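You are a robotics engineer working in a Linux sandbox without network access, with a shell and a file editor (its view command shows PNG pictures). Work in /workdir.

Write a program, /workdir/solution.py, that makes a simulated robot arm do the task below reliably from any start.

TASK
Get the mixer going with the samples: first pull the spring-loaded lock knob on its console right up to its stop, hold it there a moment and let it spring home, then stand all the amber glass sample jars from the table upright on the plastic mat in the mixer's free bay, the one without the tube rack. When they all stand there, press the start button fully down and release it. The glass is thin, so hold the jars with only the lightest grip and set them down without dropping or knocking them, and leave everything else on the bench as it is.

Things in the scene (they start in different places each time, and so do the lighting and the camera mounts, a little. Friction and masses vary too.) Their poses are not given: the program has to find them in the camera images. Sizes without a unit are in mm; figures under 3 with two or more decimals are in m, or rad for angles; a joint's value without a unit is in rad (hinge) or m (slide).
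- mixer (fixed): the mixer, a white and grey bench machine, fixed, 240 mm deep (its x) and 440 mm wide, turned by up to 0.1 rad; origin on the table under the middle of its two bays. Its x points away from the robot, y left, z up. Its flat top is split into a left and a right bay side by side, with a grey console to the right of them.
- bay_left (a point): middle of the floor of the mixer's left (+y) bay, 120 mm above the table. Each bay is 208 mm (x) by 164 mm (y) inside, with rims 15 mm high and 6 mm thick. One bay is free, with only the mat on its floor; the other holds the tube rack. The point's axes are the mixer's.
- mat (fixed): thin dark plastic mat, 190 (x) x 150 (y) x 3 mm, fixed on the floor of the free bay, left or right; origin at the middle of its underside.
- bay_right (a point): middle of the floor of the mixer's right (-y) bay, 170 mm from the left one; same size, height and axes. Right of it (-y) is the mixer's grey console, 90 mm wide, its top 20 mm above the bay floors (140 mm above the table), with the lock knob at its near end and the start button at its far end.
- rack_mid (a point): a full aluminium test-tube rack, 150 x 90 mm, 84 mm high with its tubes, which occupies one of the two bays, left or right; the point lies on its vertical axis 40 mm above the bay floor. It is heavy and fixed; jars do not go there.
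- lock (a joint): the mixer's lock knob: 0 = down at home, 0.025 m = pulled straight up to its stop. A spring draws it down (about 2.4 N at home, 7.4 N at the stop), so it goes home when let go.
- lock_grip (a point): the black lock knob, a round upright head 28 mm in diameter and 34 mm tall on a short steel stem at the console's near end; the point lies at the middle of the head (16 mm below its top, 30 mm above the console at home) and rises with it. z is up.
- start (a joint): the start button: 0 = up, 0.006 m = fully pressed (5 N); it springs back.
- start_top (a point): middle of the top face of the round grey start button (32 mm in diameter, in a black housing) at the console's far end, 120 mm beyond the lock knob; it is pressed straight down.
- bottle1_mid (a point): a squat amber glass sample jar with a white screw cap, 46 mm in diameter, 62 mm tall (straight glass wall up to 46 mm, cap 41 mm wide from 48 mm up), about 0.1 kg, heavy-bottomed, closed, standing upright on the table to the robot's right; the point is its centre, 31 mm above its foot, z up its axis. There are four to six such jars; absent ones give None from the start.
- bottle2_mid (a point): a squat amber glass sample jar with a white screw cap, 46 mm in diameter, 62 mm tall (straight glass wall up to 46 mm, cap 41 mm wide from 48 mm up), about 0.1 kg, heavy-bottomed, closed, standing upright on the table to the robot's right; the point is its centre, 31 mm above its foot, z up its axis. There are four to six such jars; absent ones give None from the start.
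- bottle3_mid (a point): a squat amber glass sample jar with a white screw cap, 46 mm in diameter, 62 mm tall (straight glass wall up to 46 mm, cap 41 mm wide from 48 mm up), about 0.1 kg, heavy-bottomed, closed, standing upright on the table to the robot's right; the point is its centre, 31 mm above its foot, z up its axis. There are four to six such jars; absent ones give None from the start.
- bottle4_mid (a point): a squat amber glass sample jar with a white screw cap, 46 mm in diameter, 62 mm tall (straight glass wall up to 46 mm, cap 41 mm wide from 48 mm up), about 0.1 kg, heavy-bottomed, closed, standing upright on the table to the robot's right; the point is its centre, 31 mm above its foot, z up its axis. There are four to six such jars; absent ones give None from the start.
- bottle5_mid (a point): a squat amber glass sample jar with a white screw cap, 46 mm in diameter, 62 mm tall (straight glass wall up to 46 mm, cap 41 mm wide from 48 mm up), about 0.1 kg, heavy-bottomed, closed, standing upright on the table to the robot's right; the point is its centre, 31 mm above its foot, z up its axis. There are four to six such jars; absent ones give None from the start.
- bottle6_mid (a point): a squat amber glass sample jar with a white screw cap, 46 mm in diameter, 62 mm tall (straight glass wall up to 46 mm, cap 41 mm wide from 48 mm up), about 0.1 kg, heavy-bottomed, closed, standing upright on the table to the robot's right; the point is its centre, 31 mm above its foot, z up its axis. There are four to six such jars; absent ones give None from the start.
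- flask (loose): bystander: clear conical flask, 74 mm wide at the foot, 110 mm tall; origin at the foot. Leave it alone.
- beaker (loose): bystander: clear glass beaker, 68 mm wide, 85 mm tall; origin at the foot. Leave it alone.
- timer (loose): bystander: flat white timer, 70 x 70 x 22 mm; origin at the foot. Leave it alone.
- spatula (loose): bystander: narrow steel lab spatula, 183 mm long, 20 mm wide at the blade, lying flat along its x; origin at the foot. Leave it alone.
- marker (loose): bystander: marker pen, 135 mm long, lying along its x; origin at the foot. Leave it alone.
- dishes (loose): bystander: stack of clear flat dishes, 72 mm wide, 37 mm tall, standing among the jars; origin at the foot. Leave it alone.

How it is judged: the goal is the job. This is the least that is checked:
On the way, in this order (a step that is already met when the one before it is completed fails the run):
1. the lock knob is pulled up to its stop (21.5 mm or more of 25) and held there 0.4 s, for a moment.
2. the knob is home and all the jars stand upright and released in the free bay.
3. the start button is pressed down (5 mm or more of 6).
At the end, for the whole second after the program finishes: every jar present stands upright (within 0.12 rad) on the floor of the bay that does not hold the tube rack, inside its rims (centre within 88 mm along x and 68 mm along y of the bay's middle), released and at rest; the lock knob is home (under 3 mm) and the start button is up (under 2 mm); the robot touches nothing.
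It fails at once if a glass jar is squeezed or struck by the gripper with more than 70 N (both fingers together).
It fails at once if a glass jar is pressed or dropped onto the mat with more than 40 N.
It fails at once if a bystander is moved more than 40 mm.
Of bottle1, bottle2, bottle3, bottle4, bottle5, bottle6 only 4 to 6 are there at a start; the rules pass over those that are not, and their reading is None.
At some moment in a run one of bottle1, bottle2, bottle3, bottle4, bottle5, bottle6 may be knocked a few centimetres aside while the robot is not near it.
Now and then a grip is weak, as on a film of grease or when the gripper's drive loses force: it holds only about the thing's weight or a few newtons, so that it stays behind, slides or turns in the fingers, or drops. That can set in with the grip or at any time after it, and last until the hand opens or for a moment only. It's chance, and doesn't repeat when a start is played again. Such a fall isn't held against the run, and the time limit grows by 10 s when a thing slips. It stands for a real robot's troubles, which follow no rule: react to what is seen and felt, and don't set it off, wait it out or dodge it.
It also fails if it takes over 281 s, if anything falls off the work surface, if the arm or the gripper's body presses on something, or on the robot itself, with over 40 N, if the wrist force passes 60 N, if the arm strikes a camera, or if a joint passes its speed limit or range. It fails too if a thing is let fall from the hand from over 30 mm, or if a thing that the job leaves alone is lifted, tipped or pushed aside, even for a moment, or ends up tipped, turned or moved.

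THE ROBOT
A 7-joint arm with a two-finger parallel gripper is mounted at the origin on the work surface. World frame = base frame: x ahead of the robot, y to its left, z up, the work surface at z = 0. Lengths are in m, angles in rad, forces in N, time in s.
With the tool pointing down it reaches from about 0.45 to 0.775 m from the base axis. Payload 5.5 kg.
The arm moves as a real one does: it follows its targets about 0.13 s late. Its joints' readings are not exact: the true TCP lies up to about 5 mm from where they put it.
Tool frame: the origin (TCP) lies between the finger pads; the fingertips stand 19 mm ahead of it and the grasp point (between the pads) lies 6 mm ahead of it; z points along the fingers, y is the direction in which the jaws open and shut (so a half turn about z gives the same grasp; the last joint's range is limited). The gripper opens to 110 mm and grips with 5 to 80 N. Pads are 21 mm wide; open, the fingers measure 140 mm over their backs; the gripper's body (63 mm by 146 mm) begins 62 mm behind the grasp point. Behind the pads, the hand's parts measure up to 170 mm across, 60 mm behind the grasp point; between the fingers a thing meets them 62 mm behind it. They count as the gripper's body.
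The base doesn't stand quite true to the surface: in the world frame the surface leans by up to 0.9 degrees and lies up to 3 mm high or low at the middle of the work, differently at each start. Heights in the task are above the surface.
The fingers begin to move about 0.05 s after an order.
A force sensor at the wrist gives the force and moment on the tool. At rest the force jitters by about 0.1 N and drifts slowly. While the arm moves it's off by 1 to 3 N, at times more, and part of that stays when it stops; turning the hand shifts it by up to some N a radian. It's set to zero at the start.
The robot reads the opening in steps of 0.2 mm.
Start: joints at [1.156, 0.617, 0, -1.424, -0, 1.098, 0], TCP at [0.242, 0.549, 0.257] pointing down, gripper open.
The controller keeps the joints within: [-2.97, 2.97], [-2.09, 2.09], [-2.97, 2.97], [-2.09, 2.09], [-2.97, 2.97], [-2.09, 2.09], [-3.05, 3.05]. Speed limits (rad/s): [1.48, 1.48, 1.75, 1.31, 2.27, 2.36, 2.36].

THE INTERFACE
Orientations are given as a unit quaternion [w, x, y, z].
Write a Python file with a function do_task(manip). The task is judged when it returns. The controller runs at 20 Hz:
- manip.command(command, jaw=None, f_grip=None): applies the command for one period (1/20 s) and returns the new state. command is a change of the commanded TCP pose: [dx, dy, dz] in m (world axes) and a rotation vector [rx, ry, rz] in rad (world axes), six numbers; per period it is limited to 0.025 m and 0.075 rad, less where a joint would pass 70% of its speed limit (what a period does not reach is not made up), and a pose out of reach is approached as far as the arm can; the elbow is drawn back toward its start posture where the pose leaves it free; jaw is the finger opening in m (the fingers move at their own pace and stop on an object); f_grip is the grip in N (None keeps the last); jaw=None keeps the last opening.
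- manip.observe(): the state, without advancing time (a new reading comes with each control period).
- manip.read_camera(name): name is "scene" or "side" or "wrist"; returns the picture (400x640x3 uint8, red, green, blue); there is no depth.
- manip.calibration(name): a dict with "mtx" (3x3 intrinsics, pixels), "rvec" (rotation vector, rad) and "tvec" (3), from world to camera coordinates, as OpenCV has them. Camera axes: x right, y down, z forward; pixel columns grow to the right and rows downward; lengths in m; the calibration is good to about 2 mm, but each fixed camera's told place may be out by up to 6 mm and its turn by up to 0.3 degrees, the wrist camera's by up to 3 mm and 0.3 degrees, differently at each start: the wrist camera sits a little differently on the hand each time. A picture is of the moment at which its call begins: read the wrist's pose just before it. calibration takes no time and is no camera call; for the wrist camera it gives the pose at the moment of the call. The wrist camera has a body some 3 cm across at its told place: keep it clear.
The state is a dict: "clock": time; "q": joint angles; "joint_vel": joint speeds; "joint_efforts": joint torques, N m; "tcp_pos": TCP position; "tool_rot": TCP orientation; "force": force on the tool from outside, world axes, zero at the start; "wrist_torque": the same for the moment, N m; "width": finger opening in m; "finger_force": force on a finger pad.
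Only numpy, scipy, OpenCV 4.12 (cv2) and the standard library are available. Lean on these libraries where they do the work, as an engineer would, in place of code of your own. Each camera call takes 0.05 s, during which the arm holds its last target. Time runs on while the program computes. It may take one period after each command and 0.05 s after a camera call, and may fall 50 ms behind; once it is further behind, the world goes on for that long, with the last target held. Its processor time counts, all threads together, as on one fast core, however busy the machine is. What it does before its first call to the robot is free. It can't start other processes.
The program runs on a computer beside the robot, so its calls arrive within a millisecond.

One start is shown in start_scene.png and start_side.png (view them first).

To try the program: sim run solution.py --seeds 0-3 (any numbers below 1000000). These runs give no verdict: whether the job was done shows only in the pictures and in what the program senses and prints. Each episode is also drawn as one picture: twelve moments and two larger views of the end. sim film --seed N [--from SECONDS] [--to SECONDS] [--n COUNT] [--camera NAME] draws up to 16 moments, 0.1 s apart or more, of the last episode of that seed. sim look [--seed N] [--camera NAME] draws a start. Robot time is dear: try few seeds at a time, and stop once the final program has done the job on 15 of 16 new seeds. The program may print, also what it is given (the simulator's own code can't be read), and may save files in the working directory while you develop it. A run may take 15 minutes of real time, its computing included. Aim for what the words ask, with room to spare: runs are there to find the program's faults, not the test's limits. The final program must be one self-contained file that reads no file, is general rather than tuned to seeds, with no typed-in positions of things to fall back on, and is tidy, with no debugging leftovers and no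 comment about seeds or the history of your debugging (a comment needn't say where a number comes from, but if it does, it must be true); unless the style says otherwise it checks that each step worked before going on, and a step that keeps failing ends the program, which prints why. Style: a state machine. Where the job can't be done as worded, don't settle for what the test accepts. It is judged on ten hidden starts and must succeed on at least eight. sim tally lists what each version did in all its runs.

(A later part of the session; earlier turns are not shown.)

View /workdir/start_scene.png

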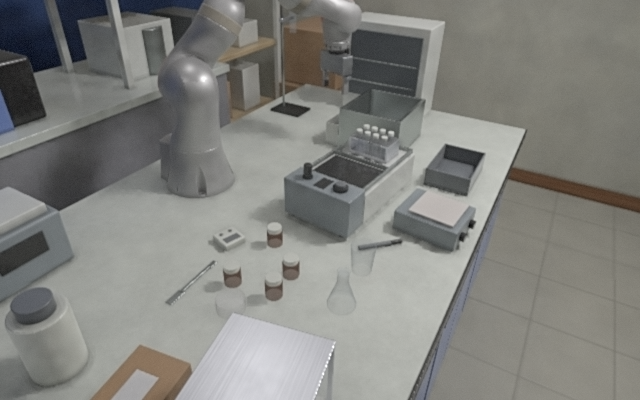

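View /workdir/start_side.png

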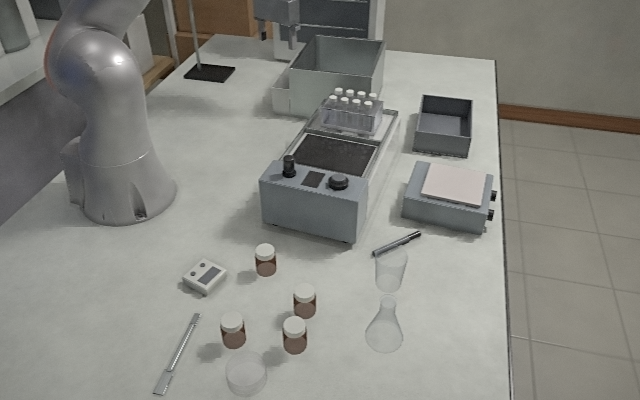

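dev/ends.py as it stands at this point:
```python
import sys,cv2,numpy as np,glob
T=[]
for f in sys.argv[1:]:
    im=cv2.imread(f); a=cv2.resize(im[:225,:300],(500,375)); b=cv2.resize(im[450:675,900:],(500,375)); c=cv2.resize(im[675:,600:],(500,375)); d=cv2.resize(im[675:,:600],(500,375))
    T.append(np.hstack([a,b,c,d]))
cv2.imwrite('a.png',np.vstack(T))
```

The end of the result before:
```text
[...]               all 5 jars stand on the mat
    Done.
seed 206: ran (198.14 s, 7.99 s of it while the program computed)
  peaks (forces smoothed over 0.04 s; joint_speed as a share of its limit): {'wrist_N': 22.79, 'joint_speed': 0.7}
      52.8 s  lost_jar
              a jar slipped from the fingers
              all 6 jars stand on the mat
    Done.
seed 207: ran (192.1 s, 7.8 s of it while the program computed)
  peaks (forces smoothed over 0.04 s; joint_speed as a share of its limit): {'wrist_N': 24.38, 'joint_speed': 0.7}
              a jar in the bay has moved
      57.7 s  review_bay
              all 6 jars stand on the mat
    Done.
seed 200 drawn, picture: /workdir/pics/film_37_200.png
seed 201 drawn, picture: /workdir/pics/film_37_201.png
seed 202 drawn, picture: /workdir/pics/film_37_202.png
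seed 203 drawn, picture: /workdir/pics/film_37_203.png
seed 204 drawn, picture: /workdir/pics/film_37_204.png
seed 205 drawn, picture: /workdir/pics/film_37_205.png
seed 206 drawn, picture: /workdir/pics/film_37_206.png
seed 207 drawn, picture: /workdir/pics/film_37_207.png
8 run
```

```bash
cd /workdir; python3 dev/ends.py pics/film_37_20[0-3].png; mv a.png b.png; python3 dev/ends.py pics/film_37_20[4-7].png
```

View /workdir/b.png

View /workdir/a.png

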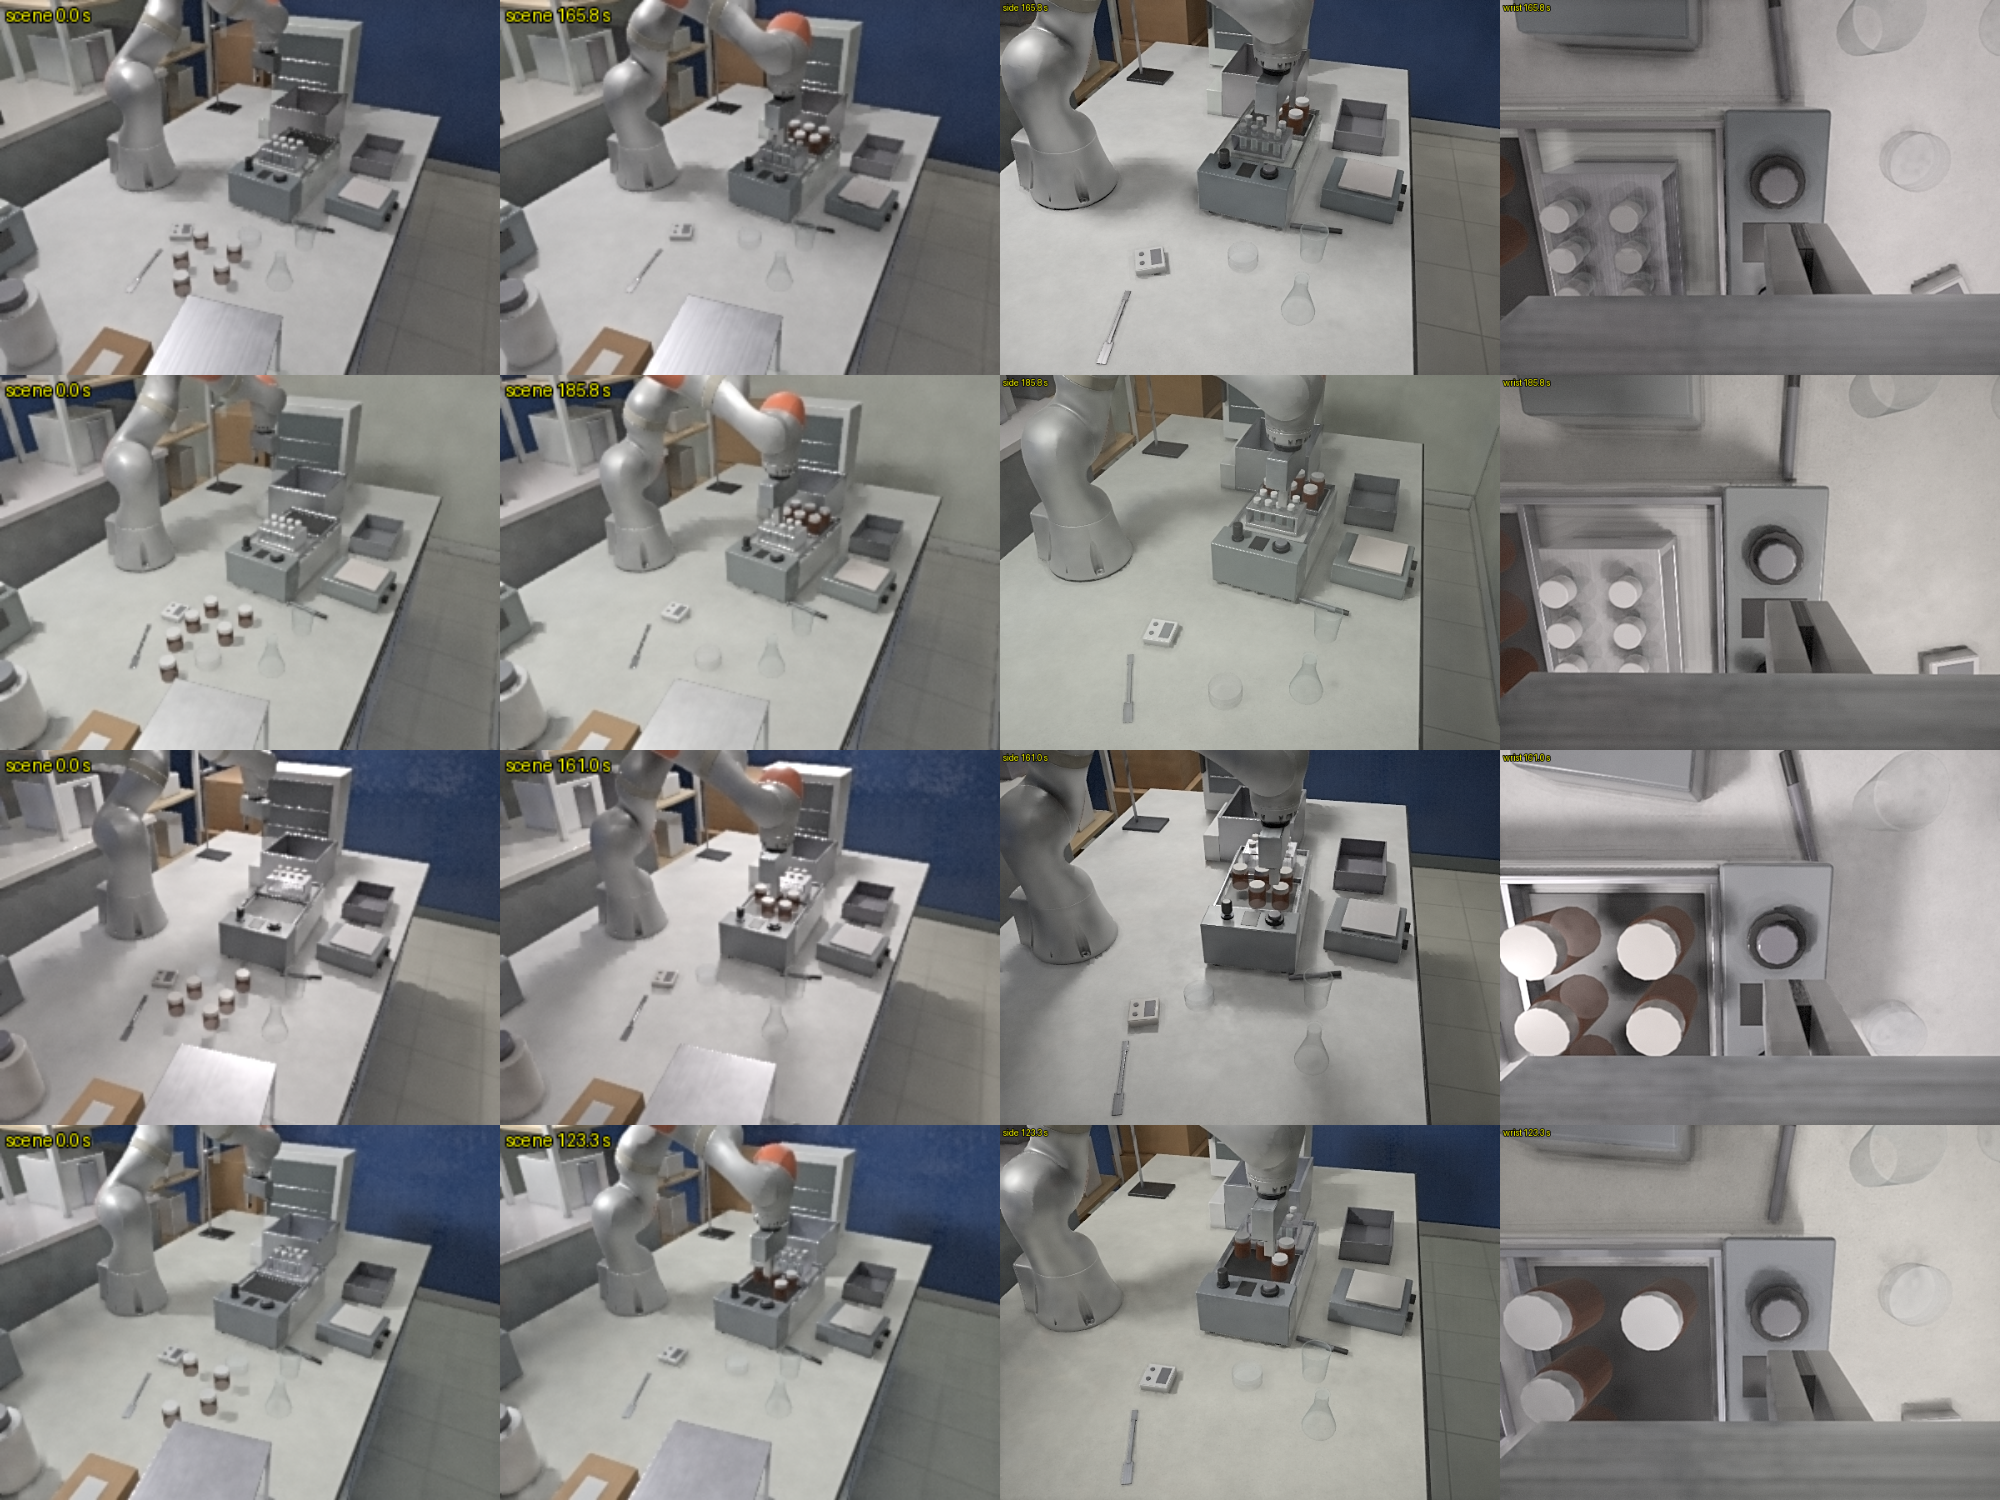

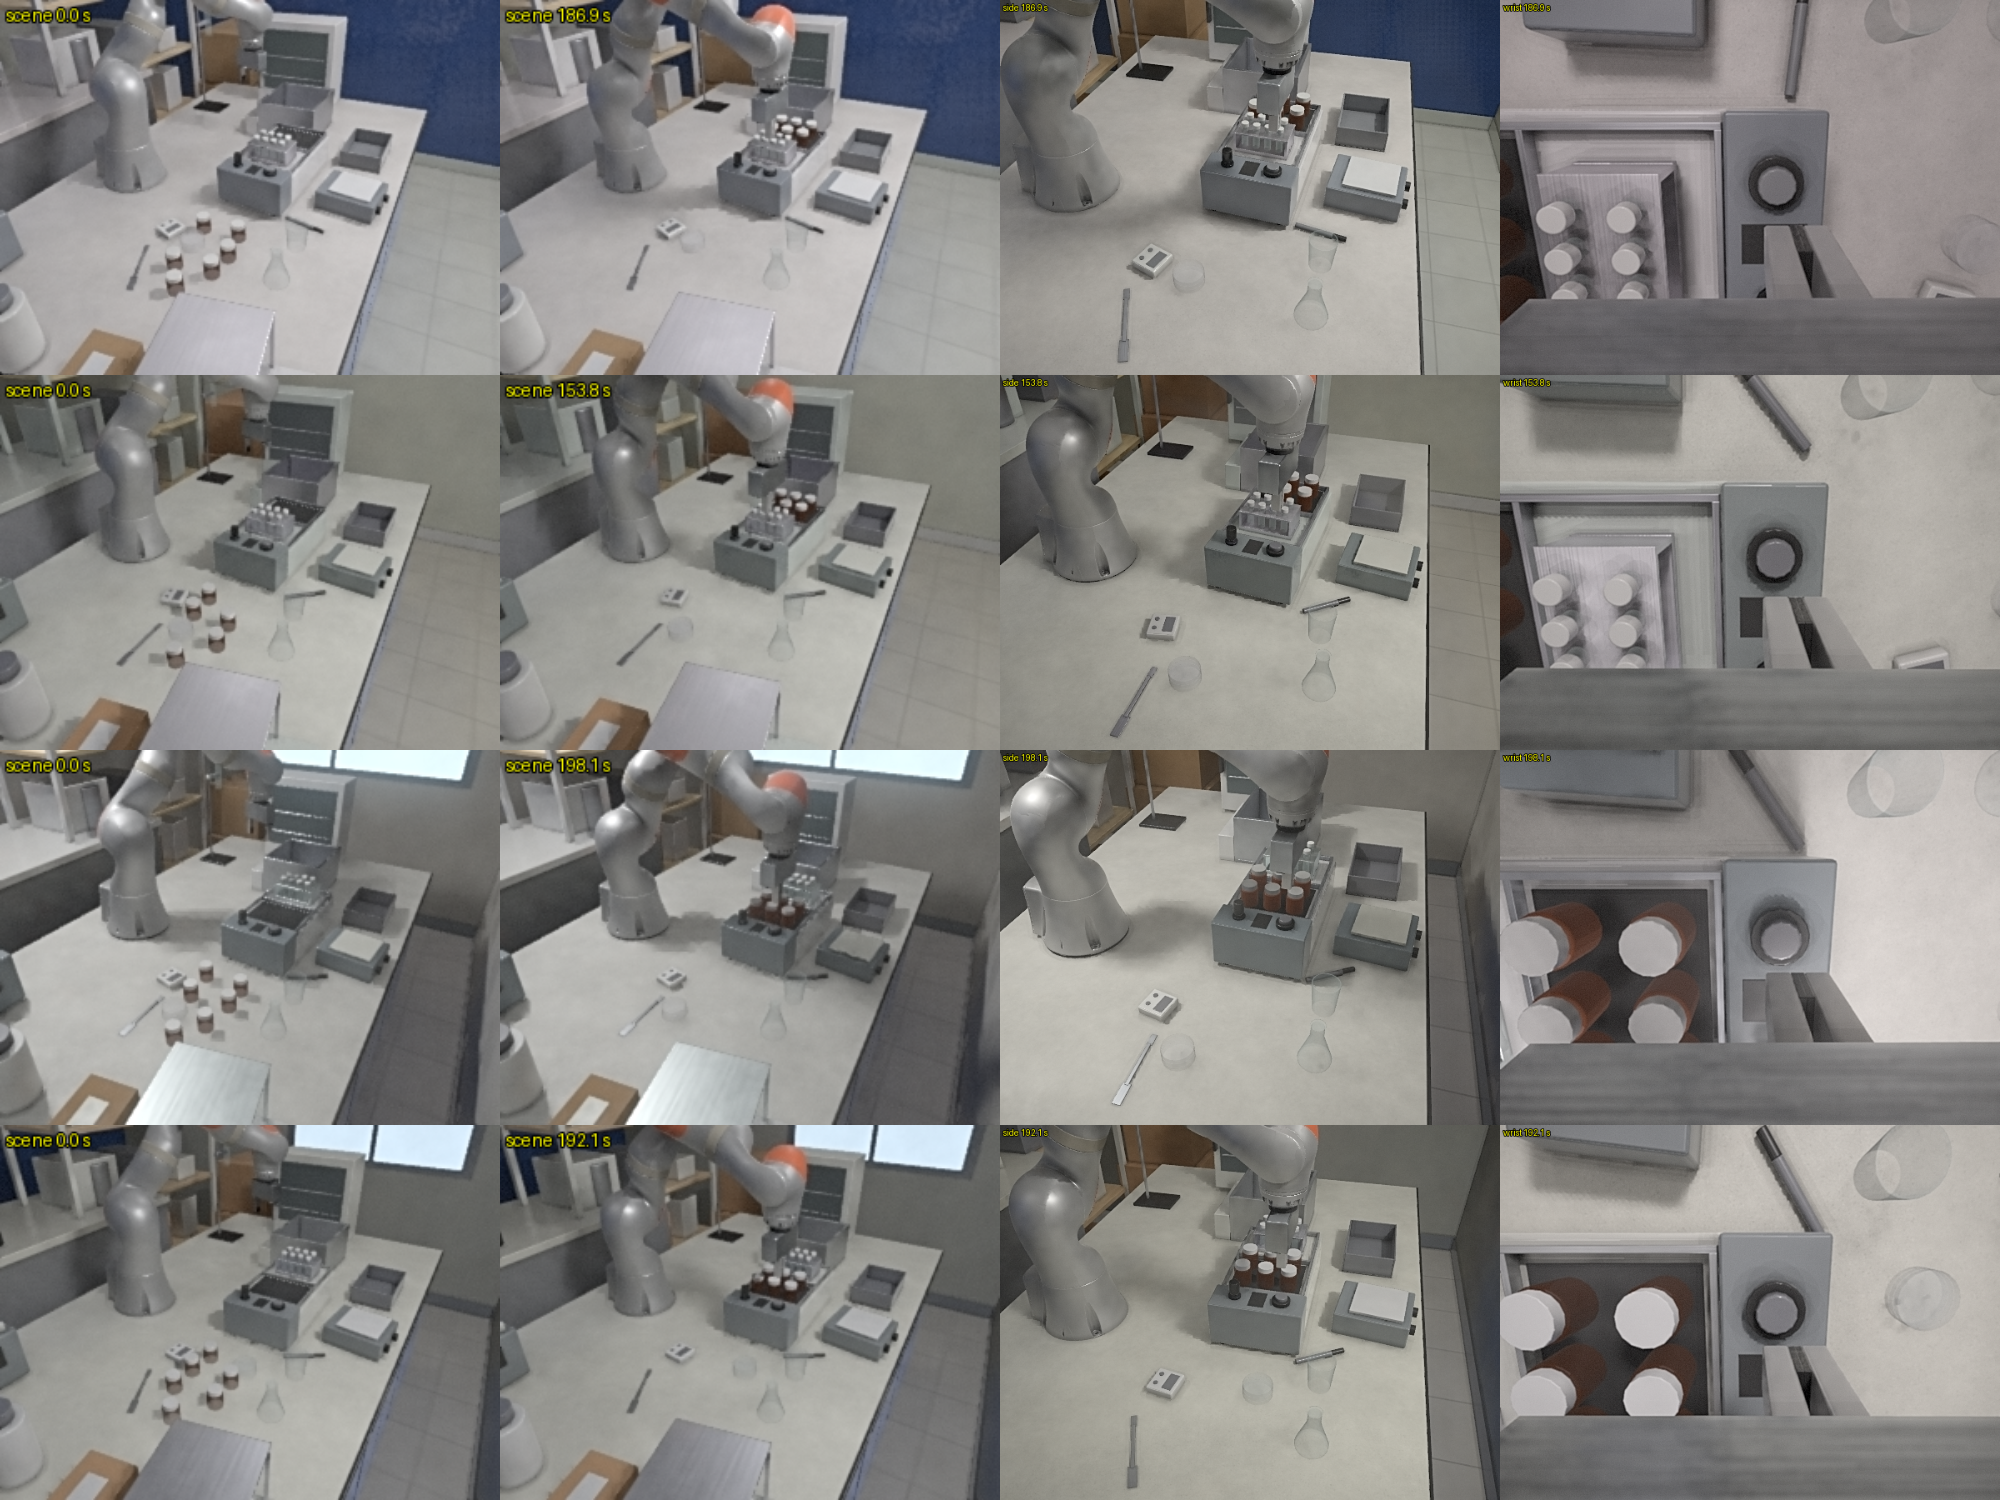

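```bash
cd /workdir; sim run solution.py --seeds 208-215 > v3.txt; grep -vE '  (carry|place|choose|pick|survey|find_mixer|pull_lock|check_lock|first_survey|press_start)$|printed' v3.txt; python3 dev/ends.py $(ls pics/film_*_20[89].png pics/film_*_21[01].png); mv a.png b.png; python3 dev/ends.py pics/film_*_21[2-5].png
for f in v2.txt v3.txt; do awk '/^seed.*ran/{if(s)print s,"picks",p,"places",q; s=$2;p=0;q=0} / pick$/{p++} / place$/{q++} /all .* jars/{s=s" n="$2} /lost_jar/{s=s" slip@+"($1-c)} / carry$/{c=$1} END{print s,"picks",p,"places",q}' $f; done; sim tally solution.py
```

View /workdir/b.png

View /workdir/a.png

```text
seed 208: ran (139.51 s, 3.16 s of it while the program computed)
  peaks (forces smoothed over 0.04 s; joint_speed as a share of its limit): {'wrist_N': 23.88, 'joint_speed': 0.69}
      76.1 s  lost_jar
              a jar slipped from the fingers
              all 4 jars stand on the mat
    Done.
seed 209: ran (166.15 s, 5.7 s of it while the program computed)
  peaks (forces smoothed over 0.04 s; joint_speed as a share of its limit): {'wrist_N': 25.78, 'joint_speed': 0.7}
              all 6 jars stand on the mat
    Done.
seed 210: ran (131.76 s, 4.36 s of it while the program computed)
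  peaks (forces smoothed over 0.04 s; joint_speed as a share of its limit): {'wrist_N': 26.08, 'joint_speed': 0.66}
      44.2 s  wide_survey
              all 4 jars stand on the mat
    Done.
seed 211: ran (141.67 s, 4.42 s of it while the program computed)
  peaks (forces smoothed over 0.04 s; joint_speed as a share of its limit): {'wrist_N': 22.25, 'joint_speed': 0.69}
              all 5 jars stand on the mat
    Done.
seed 212: ran (164.42 s, 4.78 s of it while the program computed)
  peaks (forces smoothed over 0.04 s; joint_speed as a share of its limit): {'wrist_N': 22.93, 'joint_speed': 0.66}
     125.0 s  lost_jar
              a jar slipped from the fingers
              all 5 jars stand on the mat
    Done.
seed 213: ran (128.4 s, 2.65 s of it while the program computed)
  peaks (forces smoothed over 0.04 s; joint_speed as a share of its limit): {'wrist_N': 23.96, 'joint_speed': 0.66}
              all 4 jars stand on the mat
    Done.
seed 214: ran (145.9 s, 4.4 s of it while the program computed)
  peaks (forces smoothed over 0.04 s; joint_speed as a share of its limit): {'wrist_N': 23.33, 'joint_speed': 0.7}
              too few jars were seen
      60.5 s  lost_jar
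              a jar slipped from the fingers
              all 4 jars stand on the mat
    Done.
seed 215: ran (152.52 s, 3.92 s of it while the program computed)
  peaks (forces smoothed over 0.04 s; joint_speed as a share of its limit): {'wrist_N': 23.89, 'joint_speed': 0.66}
              all 5 jars stand on the mat
    Done.
seed 208 drawn, picture: /workdir/pics/film_45_208.png
seed 209 drawn, picture: /workdir/pics/film_45_209.png
seed 210 drawn, picture: /workdir/pics/film_45_210.png
seed 211 drawn, picture: /workdir/pics/film_45_211.png
seed 212 drawn, picture: /workdir/pics/film_45_212.png
seed 213 drawn, picture: /workdir/pics/film_45_213.png
seed 214 drawn, picture: /workdir/pics/film_45_214.png
seed 215 drawn, picture: /workdir/pics/film_45_215.png
8 run
200: slip@+0.6 n=5 picks 6 places 5
201: slip@+0.6 n=6 picks 7 places 6
202: n=5 picks 6 places 6
203: n=4 picks 4 places 4
204: slip@+0.6 n=6 picks 7 places 6
205: n=5 picks 5 places 5
206: slip@+0.5 n=6 picks 8 places 7
207: n=6 picks 7 places 7
208: slip@+0.5 n=4 picks 5 places 4
209: n=6 picks 6 places 6
210: n=4 picks 4 places 4
211: n=5 picks 5 places 5
212: slip@+0.6 n=5 picks 6 places 5
213: n=4 picks 4 places 4
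214: slip@+0.5 n=4 picks 5 places 4
215: n=5 picks 5 places 5
versions 1-3: 7 runs
version 4, dev/rec.py: 1 runs, on seeds 4; peak wrist force 26 N, highest fall 0 mm, largest shift of a thing to be left alone 0 mm
version 5, dev/rec.py: 3 runs, on seeds 0,5,8; peak wrist force 67 N, highest fall 0 mm, largest shift of a thing to be left alone 0 mm
version 6, dev/rec.py: 4 runs, on seeds 1-3,5; peak wrist force 26 N, highest fall 0 mm, largest shift of a thing to be left alone 0 mm
version 7, dev/rec.py: 1 runs, on seeds 8; peak wrist force 3 N, highest fall 0 mm, largest shift of a thing to be left alone 0 mm
version 8, dev/rec.py: 1 runs, on seeds 8; peak wrist force 17 N, highest fall 1 mm, largest shift of a thing to be left alone 0 mm
version 9, dev/rec.py: 2 runs, on seeds 0,8; peak wrist force 22 N, highest fall 628 mm, largest shift of a thing to be left alone 59 mm
version 10, dev/rec.py: 3 runs, on seeds 0,5,8; peak wrist force 19 N, highest fall 152 mm, largest shift of a thing to be left alone 0 mm
version 11, dev/rec.py: 1 runs, on seeds 5; peak wrist force 18 N, highest fall 0 mm, largest shift of a thing to be left alone 0 mm
version 12, dev/rec.py: 1 runs, on seeds 8; peak wrist force 20 N, highest fall 88 mm, largest shift of a thing to be left alone 0 mm
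version 13, dev/rec.py: 1 runs, on seeds 8; peak wrist force 17 N, highest fall 88 mm, largest shift of a thing to be left alone 0 mm
version 14, solution.py: 4 runs, on seeds 100-103; peak wrist force 28 N, highest fall 0 mm, largest shift of a thing to be left alone 0 mm
version 15, solution.py as it stands: 16 runs, on seeds 200-215; peak wrist force 27 N, highest fall 0 mm, largest shift of a thing to be left alone 2 mm
```

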